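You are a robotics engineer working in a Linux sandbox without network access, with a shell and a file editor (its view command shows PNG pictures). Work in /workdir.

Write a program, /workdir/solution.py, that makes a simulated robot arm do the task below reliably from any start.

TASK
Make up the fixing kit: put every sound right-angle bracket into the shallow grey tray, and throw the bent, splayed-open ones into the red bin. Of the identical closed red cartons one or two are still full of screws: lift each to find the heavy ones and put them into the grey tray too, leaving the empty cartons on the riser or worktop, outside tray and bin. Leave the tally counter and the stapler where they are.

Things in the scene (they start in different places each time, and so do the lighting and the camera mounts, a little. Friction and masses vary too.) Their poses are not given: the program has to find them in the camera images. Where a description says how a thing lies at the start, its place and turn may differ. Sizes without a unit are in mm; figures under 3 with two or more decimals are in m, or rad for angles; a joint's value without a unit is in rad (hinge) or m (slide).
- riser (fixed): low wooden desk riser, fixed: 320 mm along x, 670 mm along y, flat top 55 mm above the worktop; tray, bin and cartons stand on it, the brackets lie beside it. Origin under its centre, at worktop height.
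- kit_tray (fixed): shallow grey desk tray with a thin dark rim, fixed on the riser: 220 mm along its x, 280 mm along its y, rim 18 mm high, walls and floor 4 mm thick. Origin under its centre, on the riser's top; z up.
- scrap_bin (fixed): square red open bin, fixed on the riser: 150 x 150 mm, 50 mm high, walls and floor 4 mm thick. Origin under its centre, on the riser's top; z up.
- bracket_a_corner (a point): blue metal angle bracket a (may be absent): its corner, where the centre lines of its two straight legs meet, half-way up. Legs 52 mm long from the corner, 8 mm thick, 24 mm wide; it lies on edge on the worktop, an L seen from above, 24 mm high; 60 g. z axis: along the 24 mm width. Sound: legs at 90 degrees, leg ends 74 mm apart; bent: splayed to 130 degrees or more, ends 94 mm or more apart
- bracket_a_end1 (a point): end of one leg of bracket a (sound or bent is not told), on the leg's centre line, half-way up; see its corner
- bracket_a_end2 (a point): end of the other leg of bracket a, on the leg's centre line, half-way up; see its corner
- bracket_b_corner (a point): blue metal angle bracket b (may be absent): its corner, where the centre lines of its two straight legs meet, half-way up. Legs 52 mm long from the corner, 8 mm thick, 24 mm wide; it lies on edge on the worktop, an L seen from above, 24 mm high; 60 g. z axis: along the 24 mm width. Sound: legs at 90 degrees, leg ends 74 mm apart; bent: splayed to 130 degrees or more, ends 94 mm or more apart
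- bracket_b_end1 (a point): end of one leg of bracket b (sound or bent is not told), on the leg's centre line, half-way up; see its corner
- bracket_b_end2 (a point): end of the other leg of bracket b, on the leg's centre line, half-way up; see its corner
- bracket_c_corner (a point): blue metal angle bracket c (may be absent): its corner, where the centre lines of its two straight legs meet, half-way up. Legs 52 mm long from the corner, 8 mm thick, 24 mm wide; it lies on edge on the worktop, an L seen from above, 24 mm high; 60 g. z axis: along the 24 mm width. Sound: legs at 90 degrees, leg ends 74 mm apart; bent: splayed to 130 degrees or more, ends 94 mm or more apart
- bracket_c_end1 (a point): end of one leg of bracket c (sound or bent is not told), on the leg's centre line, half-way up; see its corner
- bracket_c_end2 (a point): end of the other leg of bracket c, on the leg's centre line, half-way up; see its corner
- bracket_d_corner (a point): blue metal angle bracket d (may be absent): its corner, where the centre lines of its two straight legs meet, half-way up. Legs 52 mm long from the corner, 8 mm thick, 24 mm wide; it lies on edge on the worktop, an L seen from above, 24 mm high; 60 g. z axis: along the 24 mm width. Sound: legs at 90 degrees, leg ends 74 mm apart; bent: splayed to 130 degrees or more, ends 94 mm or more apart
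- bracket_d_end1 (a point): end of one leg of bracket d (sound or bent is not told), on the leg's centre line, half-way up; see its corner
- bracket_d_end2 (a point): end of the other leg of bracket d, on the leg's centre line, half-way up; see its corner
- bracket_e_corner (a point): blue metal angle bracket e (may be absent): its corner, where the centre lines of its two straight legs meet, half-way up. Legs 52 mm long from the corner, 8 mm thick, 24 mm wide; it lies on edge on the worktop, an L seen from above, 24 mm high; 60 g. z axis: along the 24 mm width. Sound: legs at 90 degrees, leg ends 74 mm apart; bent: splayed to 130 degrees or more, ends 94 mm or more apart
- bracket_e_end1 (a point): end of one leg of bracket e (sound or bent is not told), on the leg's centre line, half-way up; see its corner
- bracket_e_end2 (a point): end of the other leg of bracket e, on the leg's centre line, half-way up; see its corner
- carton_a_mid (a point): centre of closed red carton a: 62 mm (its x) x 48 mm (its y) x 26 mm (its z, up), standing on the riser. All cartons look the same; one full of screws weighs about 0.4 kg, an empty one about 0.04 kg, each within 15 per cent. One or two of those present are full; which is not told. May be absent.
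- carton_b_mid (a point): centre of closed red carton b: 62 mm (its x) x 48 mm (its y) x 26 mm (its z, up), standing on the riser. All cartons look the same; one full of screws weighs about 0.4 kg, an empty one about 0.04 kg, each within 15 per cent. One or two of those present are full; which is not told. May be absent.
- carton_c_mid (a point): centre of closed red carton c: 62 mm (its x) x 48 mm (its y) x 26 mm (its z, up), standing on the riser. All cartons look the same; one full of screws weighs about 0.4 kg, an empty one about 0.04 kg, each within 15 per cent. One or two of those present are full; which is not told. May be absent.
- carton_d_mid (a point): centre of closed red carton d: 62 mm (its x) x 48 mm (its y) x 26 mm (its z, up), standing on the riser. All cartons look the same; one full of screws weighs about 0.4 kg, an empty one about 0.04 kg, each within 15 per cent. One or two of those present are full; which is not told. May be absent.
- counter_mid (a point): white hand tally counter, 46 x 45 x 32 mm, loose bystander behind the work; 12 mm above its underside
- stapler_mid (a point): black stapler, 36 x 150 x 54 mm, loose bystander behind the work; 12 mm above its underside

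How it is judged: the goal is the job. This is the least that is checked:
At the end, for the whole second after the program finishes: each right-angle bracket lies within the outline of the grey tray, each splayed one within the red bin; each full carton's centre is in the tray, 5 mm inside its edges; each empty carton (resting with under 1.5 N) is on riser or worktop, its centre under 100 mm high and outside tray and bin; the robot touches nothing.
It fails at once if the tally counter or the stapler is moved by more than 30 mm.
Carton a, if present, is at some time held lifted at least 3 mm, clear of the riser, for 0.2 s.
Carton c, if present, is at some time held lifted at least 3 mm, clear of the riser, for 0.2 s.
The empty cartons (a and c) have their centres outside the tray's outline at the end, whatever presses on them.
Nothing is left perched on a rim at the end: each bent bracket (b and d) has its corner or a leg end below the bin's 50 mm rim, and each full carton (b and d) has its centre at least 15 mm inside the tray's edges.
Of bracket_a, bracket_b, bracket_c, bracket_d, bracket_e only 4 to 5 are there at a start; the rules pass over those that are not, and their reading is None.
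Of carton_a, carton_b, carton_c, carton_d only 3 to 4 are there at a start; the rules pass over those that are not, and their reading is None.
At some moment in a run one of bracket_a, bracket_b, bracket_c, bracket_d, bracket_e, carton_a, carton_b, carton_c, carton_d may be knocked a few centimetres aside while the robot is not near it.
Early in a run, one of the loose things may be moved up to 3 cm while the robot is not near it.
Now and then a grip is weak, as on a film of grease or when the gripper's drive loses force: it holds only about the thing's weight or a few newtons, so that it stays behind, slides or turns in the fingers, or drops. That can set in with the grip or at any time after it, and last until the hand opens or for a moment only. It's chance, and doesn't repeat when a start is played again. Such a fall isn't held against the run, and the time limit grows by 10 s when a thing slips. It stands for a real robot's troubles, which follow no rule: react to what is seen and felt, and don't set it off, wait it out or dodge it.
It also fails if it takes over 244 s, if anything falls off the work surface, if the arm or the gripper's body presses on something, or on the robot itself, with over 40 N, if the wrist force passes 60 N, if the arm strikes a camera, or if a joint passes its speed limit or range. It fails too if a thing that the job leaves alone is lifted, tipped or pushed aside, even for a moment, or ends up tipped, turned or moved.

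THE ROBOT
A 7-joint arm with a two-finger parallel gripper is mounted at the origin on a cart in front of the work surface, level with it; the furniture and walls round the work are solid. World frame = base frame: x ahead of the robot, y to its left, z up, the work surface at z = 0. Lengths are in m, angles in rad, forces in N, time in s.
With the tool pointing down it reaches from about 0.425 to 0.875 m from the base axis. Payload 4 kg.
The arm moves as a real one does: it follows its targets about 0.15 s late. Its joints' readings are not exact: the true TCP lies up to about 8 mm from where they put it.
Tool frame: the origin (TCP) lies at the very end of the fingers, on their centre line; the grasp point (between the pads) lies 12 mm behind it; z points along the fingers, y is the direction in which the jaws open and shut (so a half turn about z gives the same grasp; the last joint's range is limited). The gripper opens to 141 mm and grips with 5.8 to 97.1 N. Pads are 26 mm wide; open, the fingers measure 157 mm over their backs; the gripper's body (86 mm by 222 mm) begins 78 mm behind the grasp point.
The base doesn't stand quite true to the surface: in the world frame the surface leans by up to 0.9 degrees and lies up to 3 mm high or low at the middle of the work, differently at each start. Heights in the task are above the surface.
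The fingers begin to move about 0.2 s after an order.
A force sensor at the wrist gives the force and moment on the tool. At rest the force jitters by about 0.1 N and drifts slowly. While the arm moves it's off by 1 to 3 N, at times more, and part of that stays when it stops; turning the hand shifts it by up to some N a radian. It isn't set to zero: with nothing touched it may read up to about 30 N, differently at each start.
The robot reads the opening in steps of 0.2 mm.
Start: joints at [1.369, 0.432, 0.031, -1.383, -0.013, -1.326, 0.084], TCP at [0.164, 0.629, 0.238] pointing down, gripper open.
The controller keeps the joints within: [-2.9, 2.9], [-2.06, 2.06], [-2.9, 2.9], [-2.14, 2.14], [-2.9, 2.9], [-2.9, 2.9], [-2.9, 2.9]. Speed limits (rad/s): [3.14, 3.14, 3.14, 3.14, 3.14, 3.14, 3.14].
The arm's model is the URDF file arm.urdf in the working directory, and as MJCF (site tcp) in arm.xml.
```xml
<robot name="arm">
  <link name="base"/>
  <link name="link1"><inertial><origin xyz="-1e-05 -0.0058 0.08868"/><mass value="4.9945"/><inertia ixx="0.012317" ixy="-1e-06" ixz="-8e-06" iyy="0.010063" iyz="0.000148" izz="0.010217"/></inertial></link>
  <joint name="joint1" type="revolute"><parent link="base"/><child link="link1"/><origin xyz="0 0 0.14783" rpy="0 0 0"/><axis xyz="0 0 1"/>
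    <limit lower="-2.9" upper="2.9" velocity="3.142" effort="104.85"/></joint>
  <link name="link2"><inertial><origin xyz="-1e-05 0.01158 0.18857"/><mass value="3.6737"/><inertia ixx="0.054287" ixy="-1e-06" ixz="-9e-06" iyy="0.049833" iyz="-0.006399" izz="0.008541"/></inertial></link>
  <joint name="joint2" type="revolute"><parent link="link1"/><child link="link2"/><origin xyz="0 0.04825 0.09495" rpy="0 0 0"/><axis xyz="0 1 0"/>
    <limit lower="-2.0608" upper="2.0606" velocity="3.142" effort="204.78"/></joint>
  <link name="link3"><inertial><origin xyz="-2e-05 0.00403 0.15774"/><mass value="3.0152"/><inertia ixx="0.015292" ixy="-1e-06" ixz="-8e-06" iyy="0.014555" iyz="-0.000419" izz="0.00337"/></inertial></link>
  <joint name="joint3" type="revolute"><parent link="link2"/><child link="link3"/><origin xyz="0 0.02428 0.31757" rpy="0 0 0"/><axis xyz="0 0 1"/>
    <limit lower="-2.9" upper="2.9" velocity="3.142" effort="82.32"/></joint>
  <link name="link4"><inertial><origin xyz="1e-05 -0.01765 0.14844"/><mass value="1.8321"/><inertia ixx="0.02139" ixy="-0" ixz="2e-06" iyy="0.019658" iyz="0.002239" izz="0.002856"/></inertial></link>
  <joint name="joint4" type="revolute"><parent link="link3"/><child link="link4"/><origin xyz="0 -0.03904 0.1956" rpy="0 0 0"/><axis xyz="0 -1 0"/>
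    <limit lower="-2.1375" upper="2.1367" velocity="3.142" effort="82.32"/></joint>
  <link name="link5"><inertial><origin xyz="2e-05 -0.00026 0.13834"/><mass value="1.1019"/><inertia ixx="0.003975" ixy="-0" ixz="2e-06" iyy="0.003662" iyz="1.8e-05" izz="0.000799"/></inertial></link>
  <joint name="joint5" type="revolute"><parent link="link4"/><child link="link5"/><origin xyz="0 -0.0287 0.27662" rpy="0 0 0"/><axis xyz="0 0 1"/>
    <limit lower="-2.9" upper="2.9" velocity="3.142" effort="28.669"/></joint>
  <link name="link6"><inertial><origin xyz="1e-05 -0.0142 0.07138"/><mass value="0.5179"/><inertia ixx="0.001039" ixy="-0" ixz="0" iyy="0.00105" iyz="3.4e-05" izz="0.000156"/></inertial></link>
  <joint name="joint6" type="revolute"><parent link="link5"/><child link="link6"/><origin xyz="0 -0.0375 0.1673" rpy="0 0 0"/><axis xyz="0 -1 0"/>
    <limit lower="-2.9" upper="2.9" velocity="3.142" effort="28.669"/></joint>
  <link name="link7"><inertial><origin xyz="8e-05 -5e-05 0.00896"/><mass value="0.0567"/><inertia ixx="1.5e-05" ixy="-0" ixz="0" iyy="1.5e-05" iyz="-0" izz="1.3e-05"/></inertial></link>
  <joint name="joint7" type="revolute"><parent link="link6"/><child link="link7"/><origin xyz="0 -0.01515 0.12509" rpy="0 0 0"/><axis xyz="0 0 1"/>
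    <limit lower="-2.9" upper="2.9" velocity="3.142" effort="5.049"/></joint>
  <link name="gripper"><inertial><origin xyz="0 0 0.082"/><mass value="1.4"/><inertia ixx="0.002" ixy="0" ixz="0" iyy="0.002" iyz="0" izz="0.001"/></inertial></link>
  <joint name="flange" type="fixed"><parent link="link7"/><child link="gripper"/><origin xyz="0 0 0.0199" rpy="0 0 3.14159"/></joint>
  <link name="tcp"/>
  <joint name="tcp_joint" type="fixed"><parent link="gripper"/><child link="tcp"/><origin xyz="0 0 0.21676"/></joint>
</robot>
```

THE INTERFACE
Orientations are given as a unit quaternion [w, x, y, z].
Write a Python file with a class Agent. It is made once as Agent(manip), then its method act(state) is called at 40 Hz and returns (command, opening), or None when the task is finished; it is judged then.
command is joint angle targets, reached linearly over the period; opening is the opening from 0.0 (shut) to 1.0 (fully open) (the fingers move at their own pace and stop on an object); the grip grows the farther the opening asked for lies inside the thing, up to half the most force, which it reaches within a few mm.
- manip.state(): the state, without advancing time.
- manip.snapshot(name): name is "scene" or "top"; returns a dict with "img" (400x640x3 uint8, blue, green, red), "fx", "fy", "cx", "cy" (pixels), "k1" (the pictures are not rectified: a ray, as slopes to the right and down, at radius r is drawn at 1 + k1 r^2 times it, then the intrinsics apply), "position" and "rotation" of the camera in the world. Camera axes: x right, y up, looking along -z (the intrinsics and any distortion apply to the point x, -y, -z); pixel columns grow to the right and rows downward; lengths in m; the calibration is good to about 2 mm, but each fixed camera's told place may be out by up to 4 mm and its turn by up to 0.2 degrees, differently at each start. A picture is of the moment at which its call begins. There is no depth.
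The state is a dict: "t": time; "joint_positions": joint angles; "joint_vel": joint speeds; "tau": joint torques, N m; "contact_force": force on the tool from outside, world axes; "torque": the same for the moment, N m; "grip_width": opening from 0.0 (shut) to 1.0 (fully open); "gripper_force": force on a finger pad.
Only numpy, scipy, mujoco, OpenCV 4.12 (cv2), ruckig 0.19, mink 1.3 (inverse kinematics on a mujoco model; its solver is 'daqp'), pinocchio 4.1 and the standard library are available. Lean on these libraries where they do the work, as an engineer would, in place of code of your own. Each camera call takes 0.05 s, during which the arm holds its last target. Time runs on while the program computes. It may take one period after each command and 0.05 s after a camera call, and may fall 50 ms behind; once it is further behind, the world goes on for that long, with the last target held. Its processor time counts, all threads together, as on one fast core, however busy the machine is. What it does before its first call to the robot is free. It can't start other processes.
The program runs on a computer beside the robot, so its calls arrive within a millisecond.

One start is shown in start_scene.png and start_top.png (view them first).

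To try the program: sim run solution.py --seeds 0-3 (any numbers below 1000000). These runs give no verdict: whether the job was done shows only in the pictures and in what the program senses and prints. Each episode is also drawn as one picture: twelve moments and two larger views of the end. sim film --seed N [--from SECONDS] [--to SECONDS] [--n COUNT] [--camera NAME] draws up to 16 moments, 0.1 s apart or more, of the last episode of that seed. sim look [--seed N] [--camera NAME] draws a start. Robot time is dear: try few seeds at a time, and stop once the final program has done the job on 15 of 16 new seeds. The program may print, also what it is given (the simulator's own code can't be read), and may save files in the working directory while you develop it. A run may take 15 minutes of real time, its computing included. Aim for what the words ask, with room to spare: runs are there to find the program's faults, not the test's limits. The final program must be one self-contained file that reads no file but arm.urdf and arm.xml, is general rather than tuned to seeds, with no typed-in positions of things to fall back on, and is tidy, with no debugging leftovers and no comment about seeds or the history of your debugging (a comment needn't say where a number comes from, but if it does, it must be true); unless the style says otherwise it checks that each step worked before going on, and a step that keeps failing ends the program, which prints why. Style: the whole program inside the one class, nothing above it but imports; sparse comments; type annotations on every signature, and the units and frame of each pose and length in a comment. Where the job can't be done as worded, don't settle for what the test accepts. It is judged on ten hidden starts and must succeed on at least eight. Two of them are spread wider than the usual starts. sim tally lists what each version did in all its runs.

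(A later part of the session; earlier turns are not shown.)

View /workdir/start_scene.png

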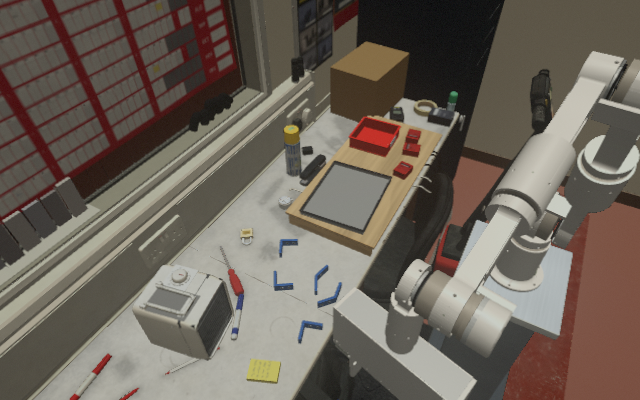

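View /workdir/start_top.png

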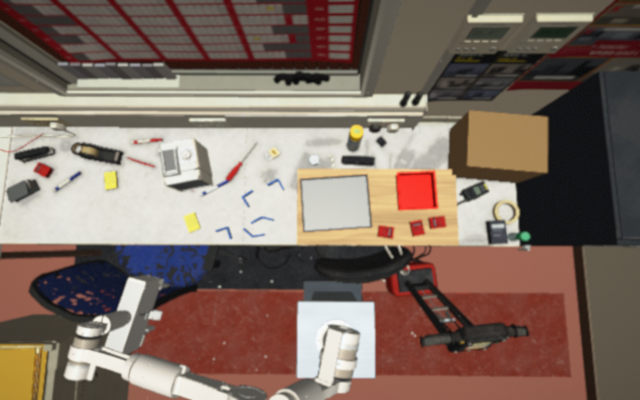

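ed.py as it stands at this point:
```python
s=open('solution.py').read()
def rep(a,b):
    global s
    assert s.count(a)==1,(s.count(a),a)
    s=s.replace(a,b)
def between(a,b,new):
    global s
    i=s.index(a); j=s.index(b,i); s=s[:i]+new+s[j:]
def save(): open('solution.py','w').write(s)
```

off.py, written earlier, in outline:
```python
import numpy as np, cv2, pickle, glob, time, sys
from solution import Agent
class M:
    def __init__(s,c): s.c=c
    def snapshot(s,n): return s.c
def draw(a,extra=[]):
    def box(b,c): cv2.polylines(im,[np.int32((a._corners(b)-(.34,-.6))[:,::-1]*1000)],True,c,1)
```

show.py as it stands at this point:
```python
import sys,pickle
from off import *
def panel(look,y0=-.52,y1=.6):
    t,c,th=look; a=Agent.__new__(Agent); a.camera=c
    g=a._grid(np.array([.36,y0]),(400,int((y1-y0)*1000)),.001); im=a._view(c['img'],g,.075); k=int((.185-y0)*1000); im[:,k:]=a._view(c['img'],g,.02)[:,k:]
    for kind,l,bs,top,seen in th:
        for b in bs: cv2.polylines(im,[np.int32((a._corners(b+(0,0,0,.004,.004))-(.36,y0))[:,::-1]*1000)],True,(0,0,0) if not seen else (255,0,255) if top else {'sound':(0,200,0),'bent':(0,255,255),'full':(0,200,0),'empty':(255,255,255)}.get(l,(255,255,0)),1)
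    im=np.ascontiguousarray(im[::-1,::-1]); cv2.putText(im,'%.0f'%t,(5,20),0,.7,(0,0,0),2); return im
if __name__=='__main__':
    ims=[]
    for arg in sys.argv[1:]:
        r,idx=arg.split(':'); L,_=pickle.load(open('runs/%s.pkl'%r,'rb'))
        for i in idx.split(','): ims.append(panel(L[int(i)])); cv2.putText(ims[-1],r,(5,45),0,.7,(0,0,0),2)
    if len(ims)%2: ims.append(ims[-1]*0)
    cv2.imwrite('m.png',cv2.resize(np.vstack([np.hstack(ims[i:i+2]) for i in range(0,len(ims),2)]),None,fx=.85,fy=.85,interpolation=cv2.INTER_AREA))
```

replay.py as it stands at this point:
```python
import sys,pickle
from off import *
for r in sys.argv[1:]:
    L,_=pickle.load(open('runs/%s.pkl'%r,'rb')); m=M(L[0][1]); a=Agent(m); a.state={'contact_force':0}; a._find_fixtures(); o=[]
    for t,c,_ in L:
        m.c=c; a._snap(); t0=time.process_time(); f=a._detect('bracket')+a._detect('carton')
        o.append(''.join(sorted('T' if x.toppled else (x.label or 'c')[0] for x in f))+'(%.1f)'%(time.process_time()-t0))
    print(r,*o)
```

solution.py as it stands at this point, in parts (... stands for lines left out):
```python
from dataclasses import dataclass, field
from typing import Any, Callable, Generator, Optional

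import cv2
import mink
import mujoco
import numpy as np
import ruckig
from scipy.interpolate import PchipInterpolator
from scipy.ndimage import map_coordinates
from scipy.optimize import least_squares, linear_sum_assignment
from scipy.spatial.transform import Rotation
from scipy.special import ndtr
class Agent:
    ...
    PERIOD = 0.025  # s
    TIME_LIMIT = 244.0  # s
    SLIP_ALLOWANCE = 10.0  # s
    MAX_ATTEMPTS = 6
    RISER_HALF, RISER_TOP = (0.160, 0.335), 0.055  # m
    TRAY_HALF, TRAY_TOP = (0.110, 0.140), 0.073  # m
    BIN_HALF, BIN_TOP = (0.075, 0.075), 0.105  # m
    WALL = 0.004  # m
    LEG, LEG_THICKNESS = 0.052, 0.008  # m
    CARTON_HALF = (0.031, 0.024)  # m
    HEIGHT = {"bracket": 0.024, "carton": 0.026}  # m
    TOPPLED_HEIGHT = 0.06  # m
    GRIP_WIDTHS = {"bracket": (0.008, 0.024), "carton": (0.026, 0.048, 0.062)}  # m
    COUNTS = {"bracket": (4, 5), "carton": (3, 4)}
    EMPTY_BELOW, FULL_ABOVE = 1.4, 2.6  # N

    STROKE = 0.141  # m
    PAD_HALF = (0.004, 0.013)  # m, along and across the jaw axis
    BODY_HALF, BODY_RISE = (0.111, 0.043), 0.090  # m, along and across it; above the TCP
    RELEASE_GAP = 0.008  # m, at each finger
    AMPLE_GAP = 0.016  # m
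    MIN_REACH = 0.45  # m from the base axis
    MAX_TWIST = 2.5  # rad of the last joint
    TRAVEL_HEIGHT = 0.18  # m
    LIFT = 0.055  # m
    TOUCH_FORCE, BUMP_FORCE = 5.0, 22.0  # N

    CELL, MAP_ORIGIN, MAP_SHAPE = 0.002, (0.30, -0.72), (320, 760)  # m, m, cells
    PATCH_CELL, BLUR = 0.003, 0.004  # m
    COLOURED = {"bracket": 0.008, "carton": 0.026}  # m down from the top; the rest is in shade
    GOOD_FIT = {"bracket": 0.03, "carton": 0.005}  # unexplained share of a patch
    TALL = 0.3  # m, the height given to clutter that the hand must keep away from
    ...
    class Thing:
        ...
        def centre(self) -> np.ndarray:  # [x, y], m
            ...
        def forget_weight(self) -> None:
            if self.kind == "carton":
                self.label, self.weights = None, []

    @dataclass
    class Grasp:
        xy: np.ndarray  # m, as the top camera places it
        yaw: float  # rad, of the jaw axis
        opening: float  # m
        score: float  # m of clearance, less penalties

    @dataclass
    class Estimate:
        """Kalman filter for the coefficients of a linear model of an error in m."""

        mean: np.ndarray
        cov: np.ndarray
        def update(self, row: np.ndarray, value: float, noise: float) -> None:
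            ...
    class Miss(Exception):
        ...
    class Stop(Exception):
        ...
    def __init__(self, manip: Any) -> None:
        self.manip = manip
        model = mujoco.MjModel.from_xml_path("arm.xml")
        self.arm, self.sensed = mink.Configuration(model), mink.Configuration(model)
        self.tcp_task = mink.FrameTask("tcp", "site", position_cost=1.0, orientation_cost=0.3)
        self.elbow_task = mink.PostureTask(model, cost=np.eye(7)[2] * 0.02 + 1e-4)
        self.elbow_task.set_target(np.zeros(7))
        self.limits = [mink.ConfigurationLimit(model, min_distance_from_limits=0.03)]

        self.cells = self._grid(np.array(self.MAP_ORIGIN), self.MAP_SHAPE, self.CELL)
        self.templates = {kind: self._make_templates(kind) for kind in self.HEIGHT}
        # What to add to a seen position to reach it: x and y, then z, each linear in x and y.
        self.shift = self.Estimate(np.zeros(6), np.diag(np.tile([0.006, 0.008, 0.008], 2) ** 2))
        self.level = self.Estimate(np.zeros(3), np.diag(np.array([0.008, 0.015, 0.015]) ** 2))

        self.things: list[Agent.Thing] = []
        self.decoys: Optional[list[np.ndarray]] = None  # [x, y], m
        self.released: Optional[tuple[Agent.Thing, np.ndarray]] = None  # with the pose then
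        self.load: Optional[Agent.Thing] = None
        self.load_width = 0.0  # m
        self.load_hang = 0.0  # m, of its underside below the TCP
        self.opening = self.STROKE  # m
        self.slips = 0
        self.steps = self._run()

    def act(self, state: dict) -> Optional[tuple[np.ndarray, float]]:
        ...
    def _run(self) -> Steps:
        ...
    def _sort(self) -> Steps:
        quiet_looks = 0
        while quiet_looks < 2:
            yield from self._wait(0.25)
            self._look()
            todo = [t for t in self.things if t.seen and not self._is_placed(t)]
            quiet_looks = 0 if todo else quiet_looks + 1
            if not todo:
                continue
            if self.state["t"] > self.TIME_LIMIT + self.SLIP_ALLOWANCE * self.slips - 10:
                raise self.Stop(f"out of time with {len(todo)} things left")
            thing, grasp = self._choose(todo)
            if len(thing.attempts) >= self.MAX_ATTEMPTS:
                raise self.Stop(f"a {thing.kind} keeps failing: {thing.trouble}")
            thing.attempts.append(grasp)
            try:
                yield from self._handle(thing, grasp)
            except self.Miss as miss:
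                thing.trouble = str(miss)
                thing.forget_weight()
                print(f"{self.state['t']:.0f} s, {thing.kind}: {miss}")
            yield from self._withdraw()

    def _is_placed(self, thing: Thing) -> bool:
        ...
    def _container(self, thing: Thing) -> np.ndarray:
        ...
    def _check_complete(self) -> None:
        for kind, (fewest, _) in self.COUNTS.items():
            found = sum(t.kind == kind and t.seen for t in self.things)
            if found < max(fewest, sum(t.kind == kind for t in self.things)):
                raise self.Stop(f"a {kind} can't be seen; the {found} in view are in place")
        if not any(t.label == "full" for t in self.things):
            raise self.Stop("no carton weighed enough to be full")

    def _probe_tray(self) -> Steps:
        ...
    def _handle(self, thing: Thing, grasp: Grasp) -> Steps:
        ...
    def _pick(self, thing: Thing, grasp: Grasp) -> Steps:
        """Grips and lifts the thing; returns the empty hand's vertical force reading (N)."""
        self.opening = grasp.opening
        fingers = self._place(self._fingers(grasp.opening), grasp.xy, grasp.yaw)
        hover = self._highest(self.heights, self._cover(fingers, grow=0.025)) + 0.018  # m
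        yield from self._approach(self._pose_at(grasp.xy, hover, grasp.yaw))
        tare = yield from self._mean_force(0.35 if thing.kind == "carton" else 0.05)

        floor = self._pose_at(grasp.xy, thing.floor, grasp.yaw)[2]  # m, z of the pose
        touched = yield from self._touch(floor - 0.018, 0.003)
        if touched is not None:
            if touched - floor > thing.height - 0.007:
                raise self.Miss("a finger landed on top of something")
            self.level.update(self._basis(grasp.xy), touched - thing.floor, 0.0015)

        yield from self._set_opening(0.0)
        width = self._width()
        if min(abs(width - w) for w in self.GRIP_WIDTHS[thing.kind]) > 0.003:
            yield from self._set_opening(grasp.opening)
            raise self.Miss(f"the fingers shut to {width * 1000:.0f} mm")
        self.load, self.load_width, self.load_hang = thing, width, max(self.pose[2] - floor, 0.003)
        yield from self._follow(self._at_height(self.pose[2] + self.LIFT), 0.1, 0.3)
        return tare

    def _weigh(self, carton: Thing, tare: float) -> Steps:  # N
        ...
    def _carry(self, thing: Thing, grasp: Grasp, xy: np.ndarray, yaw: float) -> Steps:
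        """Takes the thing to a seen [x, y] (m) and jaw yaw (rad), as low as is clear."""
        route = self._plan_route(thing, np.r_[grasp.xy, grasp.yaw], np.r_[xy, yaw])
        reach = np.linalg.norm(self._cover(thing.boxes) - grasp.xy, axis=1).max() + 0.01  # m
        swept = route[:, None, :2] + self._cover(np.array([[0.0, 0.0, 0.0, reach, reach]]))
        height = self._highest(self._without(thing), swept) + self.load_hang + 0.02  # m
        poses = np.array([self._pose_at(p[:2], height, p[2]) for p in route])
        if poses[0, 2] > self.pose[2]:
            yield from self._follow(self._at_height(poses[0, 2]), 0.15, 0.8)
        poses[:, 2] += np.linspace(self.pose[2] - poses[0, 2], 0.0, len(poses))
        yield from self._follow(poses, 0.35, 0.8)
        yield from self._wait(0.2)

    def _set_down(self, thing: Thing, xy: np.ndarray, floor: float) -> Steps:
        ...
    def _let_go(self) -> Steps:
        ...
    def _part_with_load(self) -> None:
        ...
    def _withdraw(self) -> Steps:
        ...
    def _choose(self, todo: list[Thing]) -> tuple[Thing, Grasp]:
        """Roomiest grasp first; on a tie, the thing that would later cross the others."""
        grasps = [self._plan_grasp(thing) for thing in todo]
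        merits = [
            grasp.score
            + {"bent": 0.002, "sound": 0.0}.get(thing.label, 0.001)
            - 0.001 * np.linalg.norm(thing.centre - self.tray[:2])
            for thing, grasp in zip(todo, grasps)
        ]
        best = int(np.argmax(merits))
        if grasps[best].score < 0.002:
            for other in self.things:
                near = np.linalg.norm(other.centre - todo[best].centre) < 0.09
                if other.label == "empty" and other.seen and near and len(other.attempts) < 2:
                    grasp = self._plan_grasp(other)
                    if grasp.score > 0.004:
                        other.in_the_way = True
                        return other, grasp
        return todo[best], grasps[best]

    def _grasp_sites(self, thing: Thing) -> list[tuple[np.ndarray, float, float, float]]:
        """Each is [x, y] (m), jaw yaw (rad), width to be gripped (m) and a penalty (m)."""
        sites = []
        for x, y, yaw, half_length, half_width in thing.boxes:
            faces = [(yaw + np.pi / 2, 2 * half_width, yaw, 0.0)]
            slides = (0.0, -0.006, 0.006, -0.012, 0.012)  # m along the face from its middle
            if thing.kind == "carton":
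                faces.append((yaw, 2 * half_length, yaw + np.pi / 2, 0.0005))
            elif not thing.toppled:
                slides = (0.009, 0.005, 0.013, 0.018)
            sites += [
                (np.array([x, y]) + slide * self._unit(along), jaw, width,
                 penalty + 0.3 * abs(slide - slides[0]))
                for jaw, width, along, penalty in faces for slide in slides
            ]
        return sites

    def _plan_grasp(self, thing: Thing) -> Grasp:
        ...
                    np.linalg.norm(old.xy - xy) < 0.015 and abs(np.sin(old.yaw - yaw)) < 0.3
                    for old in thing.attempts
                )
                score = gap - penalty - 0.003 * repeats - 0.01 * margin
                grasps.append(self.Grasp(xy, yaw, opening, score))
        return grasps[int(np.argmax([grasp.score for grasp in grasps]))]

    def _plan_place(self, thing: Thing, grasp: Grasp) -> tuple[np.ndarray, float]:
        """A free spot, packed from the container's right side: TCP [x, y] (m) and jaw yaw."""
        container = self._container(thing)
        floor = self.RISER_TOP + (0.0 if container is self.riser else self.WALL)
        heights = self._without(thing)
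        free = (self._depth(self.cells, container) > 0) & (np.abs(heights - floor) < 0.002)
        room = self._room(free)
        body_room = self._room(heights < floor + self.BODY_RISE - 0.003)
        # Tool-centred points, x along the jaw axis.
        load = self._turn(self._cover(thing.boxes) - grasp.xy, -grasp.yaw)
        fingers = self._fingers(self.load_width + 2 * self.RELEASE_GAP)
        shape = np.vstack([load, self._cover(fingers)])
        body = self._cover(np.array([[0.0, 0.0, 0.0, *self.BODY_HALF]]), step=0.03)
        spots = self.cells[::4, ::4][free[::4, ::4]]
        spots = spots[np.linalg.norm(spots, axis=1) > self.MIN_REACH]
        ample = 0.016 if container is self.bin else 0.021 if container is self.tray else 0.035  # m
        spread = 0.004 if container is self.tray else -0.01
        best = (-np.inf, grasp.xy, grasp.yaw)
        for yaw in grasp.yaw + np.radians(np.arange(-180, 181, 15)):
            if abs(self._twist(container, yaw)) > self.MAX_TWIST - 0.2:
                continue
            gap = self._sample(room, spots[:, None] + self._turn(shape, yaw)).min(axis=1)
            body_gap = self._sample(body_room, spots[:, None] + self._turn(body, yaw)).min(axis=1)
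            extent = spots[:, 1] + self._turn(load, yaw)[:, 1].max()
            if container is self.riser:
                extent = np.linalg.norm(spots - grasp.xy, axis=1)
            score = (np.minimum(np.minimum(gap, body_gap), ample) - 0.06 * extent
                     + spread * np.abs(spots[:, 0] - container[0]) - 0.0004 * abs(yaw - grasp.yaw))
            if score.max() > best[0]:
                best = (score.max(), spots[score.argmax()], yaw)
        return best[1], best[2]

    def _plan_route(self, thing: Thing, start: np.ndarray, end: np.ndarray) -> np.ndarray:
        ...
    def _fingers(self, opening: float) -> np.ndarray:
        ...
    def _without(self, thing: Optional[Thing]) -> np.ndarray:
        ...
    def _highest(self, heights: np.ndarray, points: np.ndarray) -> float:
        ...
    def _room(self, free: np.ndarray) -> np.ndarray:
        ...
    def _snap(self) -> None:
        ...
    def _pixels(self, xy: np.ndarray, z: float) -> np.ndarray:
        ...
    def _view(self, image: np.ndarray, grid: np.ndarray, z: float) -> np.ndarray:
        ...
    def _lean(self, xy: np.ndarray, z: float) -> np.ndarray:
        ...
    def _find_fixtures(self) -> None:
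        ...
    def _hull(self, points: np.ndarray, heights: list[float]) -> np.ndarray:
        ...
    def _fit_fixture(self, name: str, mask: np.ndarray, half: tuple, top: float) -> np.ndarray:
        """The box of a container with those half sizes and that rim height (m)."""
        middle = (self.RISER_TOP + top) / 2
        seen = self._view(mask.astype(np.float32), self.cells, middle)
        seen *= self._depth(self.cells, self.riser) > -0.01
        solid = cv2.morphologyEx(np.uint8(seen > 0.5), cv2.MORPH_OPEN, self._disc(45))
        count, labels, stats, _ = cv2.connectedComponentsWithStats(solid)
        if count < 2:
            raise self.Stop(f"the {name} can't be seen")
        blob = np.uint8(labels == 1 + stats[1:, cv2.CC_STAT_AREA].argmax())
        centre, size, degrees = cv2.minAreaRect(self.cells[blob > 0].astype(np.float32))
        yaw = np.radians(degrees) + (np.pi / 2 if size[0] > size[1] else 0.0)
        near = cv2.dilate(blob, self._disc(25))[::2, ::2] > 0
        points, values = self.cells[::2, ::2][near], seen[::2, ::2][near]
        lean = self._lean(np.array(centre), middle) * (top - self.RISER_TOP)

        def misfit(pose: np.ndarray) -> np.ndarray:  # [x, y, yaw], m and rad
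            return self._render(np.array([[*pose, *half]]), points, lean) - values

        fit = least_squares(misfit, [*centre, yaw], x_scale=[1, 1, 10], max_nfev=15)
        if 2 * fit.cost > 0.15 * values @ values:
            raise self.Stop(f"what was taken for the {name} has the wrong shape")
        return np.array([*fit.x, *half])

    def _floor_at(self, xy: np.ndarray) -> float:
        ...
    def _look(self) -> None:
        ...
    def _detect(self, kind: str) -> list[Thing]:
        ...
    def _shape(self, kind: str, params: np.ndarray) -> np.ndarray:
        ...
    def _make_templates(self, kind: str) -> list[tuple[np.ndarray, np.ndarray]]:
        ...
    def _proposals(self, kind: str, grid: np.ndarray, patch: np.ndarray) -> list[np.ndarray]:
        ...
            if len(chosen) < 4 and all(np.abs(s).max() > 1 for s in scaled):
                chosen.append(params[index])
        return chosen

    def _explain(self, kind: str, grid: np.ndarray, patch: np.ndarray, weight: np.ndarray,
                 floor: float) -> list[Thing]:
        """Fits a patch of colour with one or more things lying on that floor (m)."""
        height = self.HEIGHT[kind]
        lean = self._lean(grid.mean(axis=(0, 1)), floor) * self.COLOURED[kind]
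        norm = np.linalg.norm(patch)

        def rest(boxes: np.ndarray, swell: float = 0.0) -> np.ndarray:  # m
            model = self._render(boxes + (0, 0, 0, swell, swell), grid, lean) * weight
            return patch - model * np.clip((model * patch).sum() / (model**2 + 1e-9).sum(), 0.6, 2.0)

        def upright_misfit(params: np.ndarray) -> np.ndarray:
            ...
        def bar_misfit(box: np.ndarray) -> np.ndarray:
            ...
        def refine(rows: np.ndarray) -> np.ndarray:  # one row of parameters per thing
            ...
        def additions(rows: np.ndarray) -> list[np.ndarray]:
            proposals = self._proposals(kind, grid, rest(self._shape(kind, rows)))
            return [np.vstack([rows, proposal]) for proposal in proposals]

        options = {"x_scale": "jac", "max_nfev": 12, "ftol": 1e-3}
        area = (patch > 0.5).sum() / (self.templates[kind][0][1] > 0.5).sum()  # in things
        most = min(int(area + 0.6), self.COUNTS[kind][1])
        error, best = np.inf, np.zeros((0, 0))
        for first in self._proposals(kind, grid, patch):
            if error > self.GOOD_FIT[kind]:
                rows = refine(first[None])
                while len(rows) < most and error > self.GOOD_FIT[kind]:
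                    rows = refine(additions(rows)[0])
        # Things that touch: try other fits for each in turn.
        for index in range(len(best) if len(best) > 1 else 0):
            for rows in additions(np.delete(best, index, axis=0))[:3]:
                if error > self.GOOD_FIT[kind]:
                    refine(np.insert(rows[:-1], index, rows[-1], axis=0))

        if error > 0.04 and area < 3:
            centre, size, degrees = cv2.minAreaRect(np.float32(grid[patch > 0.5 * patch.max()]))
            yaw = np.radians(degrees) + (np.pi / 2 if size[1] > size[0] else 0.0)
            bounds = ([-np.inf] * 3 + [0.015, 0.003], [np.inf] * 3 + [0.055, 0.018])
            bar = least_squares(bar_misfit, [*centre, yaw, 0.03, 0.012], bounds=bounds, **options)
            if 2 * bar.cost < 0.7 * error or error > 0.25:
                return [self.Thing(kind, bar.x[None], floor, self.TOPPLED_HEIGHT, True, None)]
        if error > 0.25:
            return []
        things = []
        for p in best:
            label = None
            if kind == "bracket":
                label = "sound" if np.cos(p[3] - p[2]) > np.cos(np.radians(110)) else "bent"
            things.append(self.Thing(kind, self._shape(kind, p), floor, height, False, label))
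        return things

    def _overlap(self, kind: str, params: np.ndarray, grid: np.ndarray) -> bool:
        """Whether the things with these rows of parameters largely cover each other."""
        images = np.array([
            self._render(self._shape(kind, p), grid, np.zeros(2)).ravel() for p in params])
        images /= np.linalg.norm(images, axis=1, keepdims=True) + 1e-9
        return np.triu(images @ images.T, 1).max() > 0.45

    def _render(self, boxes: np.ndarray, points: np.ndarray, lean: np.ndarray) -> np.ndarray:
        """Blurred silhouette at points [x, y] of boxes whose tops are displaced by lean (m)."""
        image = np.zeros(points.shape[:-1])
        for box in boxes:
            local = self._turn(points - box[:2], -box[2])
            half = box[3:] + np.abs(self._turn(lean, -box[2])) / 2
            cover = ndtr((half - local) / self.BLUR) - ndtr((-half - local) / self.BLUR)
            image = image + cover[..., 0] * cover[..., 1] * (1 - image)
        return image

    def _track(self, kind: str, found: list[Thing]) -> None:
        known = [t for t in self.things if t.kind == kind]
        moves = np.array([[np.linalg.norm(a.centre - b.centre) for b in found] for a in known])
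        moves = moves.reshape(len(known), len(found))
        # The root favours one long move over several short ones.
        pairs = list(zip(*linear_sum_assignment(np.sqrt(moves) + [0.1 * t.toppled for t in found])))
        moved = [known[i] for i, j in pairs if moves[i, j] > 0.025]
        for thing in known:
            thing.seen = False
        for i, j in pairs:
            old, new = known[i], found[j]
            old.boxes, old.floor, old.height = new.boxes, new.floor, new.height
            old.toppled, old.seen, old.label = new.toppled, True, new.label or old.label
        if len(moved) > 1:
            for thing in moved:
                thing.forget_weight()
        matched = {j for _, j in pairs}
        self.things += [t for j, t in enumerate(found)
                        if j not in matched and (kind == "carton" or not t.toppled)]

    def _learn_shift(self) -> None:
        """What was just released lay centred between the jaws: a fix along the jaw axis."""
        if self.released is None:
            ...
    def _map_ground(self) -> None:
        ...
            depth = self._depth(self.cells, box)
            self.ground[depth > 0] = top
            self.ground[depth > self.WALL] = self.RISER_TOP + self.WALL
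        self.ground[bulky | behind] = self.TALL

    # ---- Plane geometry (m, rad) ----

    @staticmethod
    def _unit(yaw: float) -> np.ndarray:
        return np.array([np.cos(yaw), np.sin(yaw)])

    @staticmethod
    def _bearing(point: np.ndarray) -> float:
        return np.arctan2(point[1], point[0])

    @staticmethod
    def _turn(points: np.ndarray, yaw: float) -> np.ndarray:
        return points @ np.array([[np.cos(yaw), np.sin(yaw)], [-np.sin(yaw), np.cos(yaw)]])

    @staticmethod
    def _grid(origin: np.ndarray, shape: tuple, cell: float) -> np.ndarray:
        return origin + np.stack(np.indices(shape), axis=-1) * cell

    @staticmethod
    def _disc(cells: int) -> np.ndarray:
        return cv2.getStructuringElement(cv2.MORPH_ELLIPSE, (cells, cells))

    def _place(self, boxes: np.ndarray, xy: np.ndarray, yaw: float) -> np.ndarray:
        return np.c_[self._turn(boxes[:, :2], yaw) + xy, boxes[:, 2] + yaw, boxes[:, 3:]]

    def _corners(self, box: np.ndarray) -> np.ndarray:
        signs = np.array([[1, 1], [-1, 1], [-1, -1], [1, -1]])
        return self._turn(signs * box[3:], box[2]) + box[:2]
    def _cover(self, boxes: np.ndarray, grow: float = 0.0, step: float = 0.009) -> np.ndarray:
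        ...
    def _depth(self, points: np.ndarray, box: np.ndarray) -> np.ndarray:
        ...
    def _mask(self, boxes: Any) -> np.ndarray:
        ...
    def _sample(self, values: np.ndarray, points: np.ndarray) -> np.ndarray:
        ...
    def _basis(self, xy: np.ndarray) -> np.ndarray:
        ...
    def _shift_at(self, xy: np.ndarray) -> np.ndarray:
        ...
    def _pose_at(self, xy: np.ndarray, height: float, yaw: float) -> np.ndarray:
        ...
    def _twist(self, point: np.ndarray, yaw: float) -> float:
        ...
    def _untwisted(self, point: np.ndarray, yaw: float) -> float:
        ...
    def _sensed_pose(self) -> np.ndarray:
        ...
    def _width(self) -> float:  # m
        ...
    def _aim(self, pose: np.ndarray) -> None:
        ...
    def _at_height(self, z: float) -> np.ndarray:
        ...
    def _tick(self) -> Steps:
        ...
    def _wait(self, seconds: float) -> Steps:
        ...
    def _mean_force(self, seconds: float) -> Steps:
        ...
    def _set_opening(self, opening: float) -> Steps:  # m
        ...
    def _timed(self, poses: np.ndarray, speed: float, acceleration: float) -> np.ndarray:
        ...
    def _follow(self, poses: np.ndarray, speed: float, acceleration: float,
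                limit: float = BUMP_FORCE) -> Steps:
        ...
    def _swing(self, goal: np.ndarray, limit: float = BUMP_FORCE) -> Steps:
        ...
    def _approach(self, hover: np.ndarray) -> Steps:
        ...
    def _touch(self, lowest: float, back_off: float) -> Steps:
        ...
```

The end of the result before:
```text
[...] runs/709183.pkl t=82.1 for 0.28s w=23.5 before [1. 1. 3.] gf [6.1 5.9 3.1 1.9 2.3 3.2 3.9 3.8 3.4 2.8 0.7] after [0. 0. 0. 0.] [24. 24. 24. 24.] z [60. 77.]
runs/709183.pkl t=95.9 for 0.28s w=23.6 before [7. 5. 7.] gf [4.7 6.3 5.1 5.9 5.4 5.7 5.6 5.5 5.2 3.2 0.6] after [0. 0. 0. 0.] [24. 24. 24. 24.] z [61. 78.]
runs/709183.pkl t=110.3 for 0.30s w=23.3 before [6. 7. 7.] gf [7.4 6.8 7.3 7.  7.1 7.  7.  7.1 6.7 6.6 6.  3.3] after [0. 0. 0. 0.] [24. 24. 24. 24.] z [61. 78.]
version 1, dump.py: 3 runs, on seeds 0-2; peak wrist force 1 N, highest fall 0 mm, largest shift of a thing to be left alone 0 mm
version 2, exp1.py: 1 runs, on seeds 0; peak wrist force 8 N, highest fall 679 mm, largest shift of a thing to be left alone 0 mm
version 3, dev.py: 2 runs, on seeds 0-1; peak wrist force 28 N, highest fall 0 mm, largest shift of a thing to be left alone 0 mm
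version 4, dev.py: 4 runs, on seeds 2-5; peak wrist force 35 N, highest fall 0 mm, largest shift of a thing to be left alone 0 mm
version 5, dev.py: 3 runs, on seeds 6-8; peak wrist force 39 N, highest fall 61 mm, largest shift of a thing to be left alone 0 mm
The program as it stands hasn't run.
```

```bash
cd /workdir; python3 - <<'E'
from ed import *
rep('''        opening: float  # m
        score: float  # m of clearance, less penalties
''','''        widths: tuple  # m, least and most that the fingers should shut to
        score: float  # m of clearance, less penalties
        opening: float = 0.0  # m
        over_rim: bool = False  # the fingertips stay above the tray's rim
''')
rep("from dataclasses import dataclass, field","from dataclasses import dataclass, field, replace")
rep("from typing import Any, Callable, Generator, Optional","from itertools import combinations\nfrom typing import Any, Generator, Optional")
rep('''    GRIP_WIDTHS = {"bracket": (0.008, 0.024), "carton": (0.026, 0.048, 0.062)}  # m
''','')
rep('''        touched = yield from self._touch(floor - 0.018, 0.003)
        if touched is not None:
            if touched - floor > thing.height - 0.007:''','''        lowest = floor + (self.TRAY_TOP + 0.001 - thing.floor if grasp.over_rim else -0.018)
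        touched = yield from self._touch(lowest, 0.002)
        if touched is not None:
            if touched - floor > thing.height - 0.005:''')
rep("if min(abs(width - w) for w in self.GRIP_WIDTHS[thing.kind]) > 0.003:","if not grasp.widths[0] < width < grasp.widths[1]:")
rep('''        self.load, self.load_width, self.load_hang = thing, width, max(self.pose[2] - floor, 0.003)
''','''        self.load, self.load_width = thing, width
        self.load_hang = max(self._sensed_pose()[2] - floor, 0.002)
''')
rep('''                thing.forget_weight()
                print(''','''                if thing.label != "full":  # a slip can make a carton seem light, but not heavy
                    thing.forget_weight()
                print(''')
rep("self.slips - 10:","self.slips - 15:")
between('''        reach = np.linalg.norm(self._cover(thing.boxes) - grasp.xy''','''        yield from self._wait(0.2)

    def _set_down''','''        reach = np.linalg.norm(self._cover(thing.boxes) - grasp.xy, axis=1).max() + 0.015  # m
        around = self._cover(np.array([[0.0, 0.0, 0.0, reach, reach]]), step=0.003)
        around = around[np.linalg.norm(around, axis=1) < reach]
        heights = self._without(thing)
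        needed = np.array([self._highest(heights, point + around) for point in route[:, :2]])
        ramps = needed - 0.7 * np.linalg.norm(route[:, None, :2] - route[:, :2], axis=2)
        poses = np.array([
            self._pose_at(point[:2], height + self.load_hang + self.CARRY_GAP, point[2])
            for point, height in zip(route, ramps.max(axis=1))
        ])
        if poses[0, 2] > self.pose[2]:
            yield from self._follow(self._at_height(poses[0, 2]), 0.15, 0.8)
        poses[:, 2] += (self.pose[2] - poses[0, 2]) * np.linspace(1.0, 0.0, len(poses)) ** 4
        yield from self._follow(poses, 0.28, 0.8)
''')
rep("    LIFT = 0.055  # m\n","    LIFT, CARRY_GAP = 0.055, 0.024  # m\n")
between('''        """Roomiest grasp first''','''        best = int(np.argmax(merits))''','''        """Roomy grasps first, then unfinished work, then what is nearest to falling off."""
        grasps = [self._plan_grasp(thing) for thing in todo]
        front = self.riser[0] - self.riser[3]  # m
        merits = [
            min(grasp.score, 0.014)
            + 0.012 * (len(thing.attempts) > 0 and grasp.score > 0.002)
            + 0.05 * max(front + 0.08 - thing.centre[0], 0.0)
            + {"bent": 0.001, "sound": 0.0}.get(thing.label, 0.0005)
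            - 0.001 * np.linalg.norm(thing.centre - self.tray[:2])
            for thing, grasp in zip(todo, grasps)
        ]
''')
between("    def _grasp_sites(","    def _plan_place(",'''    def _grasp_sites(self, thing: Thing) -> list[tuple[Grasp, float]]:
        """Ways to grip the thing, scored by preference, each with the width to straddle (m)."""
        sites = []

        def add(xy: np.ndarray, jaw: float, width: float, widths: tuple, slides: tuple,
                penalty: float = 0.0) -> None:  # m and rad; slides are across the jaw axis
            for slide in slides:
                score = -penalty - 0.2 * abs(slide - slides[0])
                sites.append((self.Grasp(xy + slide * self._unit(jaw - np.pi / 2), jaw, widths,
                                         score), width))

        slides = (0.0, -0.005, 0.005, -0.011, 0.011)
        for box in thing.boxes:
            xy, yaw, (length, width) = box[:2], box[2], 2 * box[3:]
            if thing.kind == "carton":
                add(xy, yaw + np.pi / 2, width, (0.023, 0.065), slides)
                add(xy, yaw, length, (0.023, 0.065), slides, 0.0005)
            elif thing.toppled:
                add(xy, yaw + np.pi / 2, width, (0.005, 0.027), (0.0, -0.014, 0.014, -0.028, 0.028))
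                add(xy, yaw, length, (0.04, 0.115), slides, 0.003)
            else:
                add(xy, yaw + np.pi / 2, width, (0.005, 0.011), (0.009, 0.004, 0.0, 0.013, 0.018))
        if thing.label == "bent" and not thing.toppled:
            inward = self._bearing(self._unit(thing.boxes[0, 2]) + self._unit(thing.boxes[1, 2]))
            add(thing.centre - 0.007 * self._unit(inward), inward, 0.014, (0.005, 0.018), (0.0,), 0.003)
        return sites

    def _plan_grasp(self, thing: Thing) -> Grasp:
        grasp = self._best_grasp(thing, False)
        if grasp.score < 0.005 and thing.floor > 0:
            higher = self._best_grasp(thing, True)
            return higher if higher.score > grasp.score else grasp
        return grasp

    def _best_grasp(self, thing: Thing, over_rim: bool) -> Grasp:
        step = self.TRAY_TOP + 0.002 if over_rim else thing.floor + 0.008  # m, highest passable
        finger_room = self._room(self.heights < step)
        sweep_room = self._room(self._without(thing) < step)
        body_room = self._room(self.heights < thing.floor + self.BODY_RISE - 0.003)
        body = self._cover(np.array([[0.0, 0.0, 0.0, *self.BODY_HALF]]))
        grasps = []
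        for site, width in self._grasp_sites(thing):
            over = self._turn(body, site.yaw) + site.xy
            limit = min(self._sample(body_room, over).min(), self.AMPLE_GAP)
            repeats = sum(
                np.linalg.norm(old.xy - site.xy) < 0.01 and abs(np.sin(old.yaw - site.yaw)) < 0.3
                for old in thing.attempts
            )
            merit = (site.score - 0.003 * repeats - 0.008 * over_rim
                     - 0.004 * (self._sample(self.clutter, over).max() > 0))
            for margin in np.arange(0.003, min(0.02, (self.STROKE - width) / 2), 0.002):
                opening = width + 2 * margin
                fingers = self._cover(self._place(self._fingers(opening), site.xy, site.yaw), step=0.005)
                sweep = np.array([[*site.xy, site.yaw, opening / 2, self.PAD_HALF[1]]])
                sweep = self._cover(sweep, step=0.003)
                gap = min(self._sample(finger_room, fingers).min(), margin, limit,
                          self._sample(sweep_room, sweep).min() + 0.003)
                pinches_wall = self._sample(self.ground, sweep).max() > step
                score = merit + gap - 0.015 * pinches_wall - 0.01 * margin
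                grasps.append(replace(site, score=score, opening=opening, over_rim=over_rim))
        return grasps[int(np.argmax([grasp.score for grasp in grasps]))]

''')
between('''        error, best = np.inf, np.zeros((0, 0))''','''    def _overlap(''','''        error, best = np.inf, np.zeros((0, 0))
        starts = self._proposals(kind, grid, patch)
        refine(starts[0][None])
        if error > 0.04 and area < 4:
            start = self._enclose(grid[patch > 0.5 * patch.max()])[:3]
            bounds = ([-np.inf] * 3 + [0.015, 0.003], [np.inf] * 3 + [0.055, 0.018])
            bar = least_squares(bar_misfit, [*start, 0.03, 0.012], bounds=bounds, **options)
            if 2 * bar.cost < min(0.7 * error, 0.12 if kind == "bracket" else 0.04):
                return [self._toppled(kind, bar.x, floor)]
        for first in starts:
            if error > self.GOOD_FIT[kind]:
                rows = refine(first[None])
                while len(rows) < most and error > self.GOOD_FIT[kind]:
                    rows = refine(additions(rows)[0])
        # Things that touch: try other fits for each in turn.
        for index in range(len(best) if len(best) > 1 else 0):
            for rows in additions(np.delete(best, index, axis=0))[:2]:
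                if error > self.GOOD_FIT[kind]:
                    refine(np.insert(rows[:-1], index, rows[-1], axis=0))
        if error > 0.25:
            return [self._toppled(kind, self._enclose(grid[patch > 0.5 * patch.max()]), floor)]
        return self._classify(kind, best, floor)

    def _classify(self, kind: str, rows: np.ndarray, floor: float) -> list[Thing]:  # m
        things = [self.Thing(kind, self._shape(kind, row), floor, self.HEIGHT[kind], False, None)
                  for row in rows]
        if kind == "carton":
            return things
        splay = dict(zip(things, np.degrees(np.arccos(np.cos(rows[:, 3] - rows[:, 2])))))
        for thing in things:
            thing.label = "sound" if splay[thing] < 110 else "bent"
        # A toppled bracket shows its broad face, which passes for two nearly straight ones.
        for a, b in combinations(splay, 2):
            close = np.linalg.norm(a.centre - b.centre) < 0.025
            if close and max(splay[a], splay[b]) > 150 and a in things and b in things:
                box = self._enclose(self._cover(np.vstack([a.boxes, b.boxes])))
                things = [t for t in things if t not in (a, b)] + [self._toppled(kind, box, floor)]
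        return things

    def _toppled(self, kind: str, box: np.ndarray, floor: float) -> Thing:  # m
        box = np.r_[box[:3], min(box[3], 0.055), self.HEIGHT[kind] / 2 + 0.002]
        return self.Thing(kind, box[None], floor, self.TOPPLED_HEIGHT, True, None)

''')
rep('''        height = self.HEIGHT[kind]
        lean''','''        lean''')
rep('''        centre, size, degrees = cv2.minAreaRect(self.cells[blob > 0].astype(np.float32))
        yaw = np.radians(degrees) + (np.pi / 2 if size[0] > size[1] else 0.0)
''','''        start = self._enclose(self.cells[blob > 0])[:3] + (0, 0, np.pi / 2)
''')
rep("self._lean(np.array(centre), middle)","self._lean(start[:2], middle)")
rep("least_squares(misfit, [*centre, yaw], x_scale","least_squares(misfit, start, x_scale")
rep('''    def _place(self''','''    @staticmethod
    def _enclose(points: np.ndarray) -> np.ndarray:
        """The smallest box round points [x, y], its yaw along the longer side."""
        centre, size, degrees = cv2.minAreaRect(np.float32(points))
        yaw = np.radians(degrees) + (np.pi / 2 if size[1] > size[0] else 0.0)
        return np.array([*centre, yaw, max(size) / 2, min(size) / 2])

    def _place(self''')
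between("        moves = np.array([[np.linalg","        moved = [",'''        moves, costs = np.zeros((2, len(known), len(found)))
        for i, j in np.ndindex(moves.shape):
            old, new = known[i], found[j]
            moves[i, j] = np.linalg.norm(old.centre - new.centre)
            # The root favours one long move over several short ones.
            costs[i, j] = (np.sqrt(moves[i, j]) + 0.1 * new.toppled
                           + 0.3 * (new.label not in (None, old.label)))
        pairs = list(zip(*linear_sum_assignment(costs)))
''')
rep('''                        if j not in matched and (kind == "carton" or not t.toppled)]
''','''                        if j not in matched and (kind == "carton" or not t.toppled)]
        seen = sum(t.kind == kind and t.seen for t in self.things)
        if seen >= self.counts.setdefault(kind, max(seen, self.COUNTS[kind][0])):
            self.things = [t for t in self.things if t.seen or t.kind != kind]
''')
rep('''        self.decoys: Opt''','''        self.counts: dict[str, int] = {}
        self.decoys: Opt''')
between("        for kind, (fewest, _)","        if not any(t.label ==",'''        for kind, count in self.counts.items():
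            found = sum(t.kind == kind and t.seen for t in self.things)
            if found < count:
                raise self.Stop(f"a {kind} can't be seen; the {found} in view are in place")
''')
save()
E
sed -i 's/v==.35/v==.28/' drop.py
export OMP_NUM_THREADS=1; python3 replay.py 709183 297522 475488 475516 475427;python3 off.py | cut -c1-15,30- | awk '{print $2,$3, gsub(/sound/,""), gsub(/bent/,""), gsub(/None/,""), $NF}' | tr '\n' '|';  python3 synth.py 0 2 2>&1| grep -i bad
cat > plan.py <<'E'
import sys,pickle
from off import *
from show import panel
ims=[]
for arg in sys.argv[1:]:
    r,i=arg.split(':'); L,_=pickle.load(open('runs/%s.pkl'%r,'rb')); m=M(L[0][1]); a=Agent(m); a.state={'contact_force':0}; a._find_fixtures(); a._look()
    for k in range(1,int(i)+1): m.c=L[k][1]; a._look()
    th=[(t.kind,t.label,t.boxes,t.toppled,t.seen) for t in a.things]
    for t in a.things:
        if t.seen and not a._is_placed(t):
            g=a._plan_grasp(t); th.append(('f','empty' if g.over_rim else 'x',a._place(a._fingers(g.opening),g.xy,g.yaw)-(0,0,0,.004,.004),False,g.over_rim))
            if t.toppled or g.score<.01: print(arg,t.label,t.toppled,round(g.score*1e3),round(g.opening*1e3),g.over_rim)
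    ims.append(panel((L[int(i)][0],m.c,th)))
cv2.imwrite('m.png',cv2.resize(np.vstack([np.hstack(ims[i:i+2]) for i in range(0,len(ims),2)]),None,fx=.85,fy=.85))
E
python3 plan.py 475488:7 475516:3 475516:5 475427:3 475427:7 475427:12
```

View /workdir/m.png

```text
709183 Tbcccsss(0.3) Tbcccsss(0.3) Tbcccsss(0.3) Tbcccsss(0.3) Tbcccsss(0.3) Tbcccsss(0.3) Tbcccsss(0.3) Tbcccsss(0.3) Tbcccsss(0.3) Tbcccsss(0.3)
297522 Tbbccccsss(0.4) Tbbccccsss(0.4) Tbbccccsss(0.4) Tbbccccsss(0.4) Tbbccccsss(0.6) Tbbccccsss(0.6) Tbbccccsss(0.6) Tbbccccsss(0.6) Tbbccccsss(0.6) Tbbccccsss(0.6) Tbbccccsss(0.6) Tbbccccsss(0.6)
475488 Tbcccsss(0.3) Tbcccsss(0.3) TTcccsss(0.4) TTcccsss(0.4) TTcccsss(0.4) TTcccsss(0.3) TTcccsss(0.3) TTTcccss(0.3) TTTcccss(0.3) TTTcccss(0.3) TTTcccss(0.3) TTTcccss(0.3) TTTcccss(0.3) TTTcccss(0.3) TTTcccss(0.3) TTTcccss(0.3)
475516 Tbbcccsss(0.4) Tbbcccsss(0.4) TTbcccsss(0.4) TTTcccsss(0.4) TTTcccsss(0.4) TTTcccsss(0.4) TTTcccsss(0.4) TTTcccsss(0.4) TTTcccsss(0.4) TTTcccsss(0.4) TTTcccsss(0.4) TTTcccsss(0.4) TTTcccsss(0.4) TTTcccsss(0.4) TTTcccsss(0.4) TTTcccsss(0.4) TTTcccsss(0.4)
475427 Tbbcccsss(0.4) Tbbcccsss(0.4) TTbcccsss(0.6) TTTcccsss(0.6) TTTcccsss(0.6) TTTcccsss(0.6) TTTcccsss(0.6) TTTcccsss(0.6) TTTcccsss(0.6) TTTcccsss(0.6) TTTcccsss(0.6) TTTcccsss(0.4) TTTcccsss(0.4) TTTcccsss(0.4)
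0.40 0.18 3 2 3 0.5]]|0.35 0.15 3 1 3 0.49]]|0.39 0.15 3 1 3 0.49]]|0.38 0.17 3 1 4 0.49]]|0.40 0.16 3 1 3 0.5]]|0.45 0.20 3 2 4 0.5]]|0.44 0.15 2 2 3 0.5]]|0.45 0.20 3 2 4 0.5]]|0.36 0.15 3 1 3 0.5]]|0.34 0.16 2 2 3 0.5]]|0.39 0.16 2 2 3 0.5]]|0.37 0.18 2 2 4 0.5]]|0.38 0.15 3 1 3 0.5]]|0.37 0.15 3 1 3 0.49]]|0.54 0.17 2 2 4 0.5]]|bad 0
475488:7 bent True -1 58 True
475488:7 sound True 6 76 False
475488:7 None False 9 74 False
475516:3 bent True 8 66 True
475516:3 bent True 8 66 True
475516:5 bent True 8 66 True
475516:5 bent True -5 100 False
475516:5 None False 4 76 False
475427:3 sound False -2 14 False
475427:3 bent True 13 66 False
475427:3 bent True 6 62 False
475427:7 sound False -2 14 False
475427:7 bent True 5 111 False
475427:7 bent True 6 62 False
475427:7 None False 7 100 True
475427:12 bent True 5 111 False
475427:12 None False 2 72 False
```

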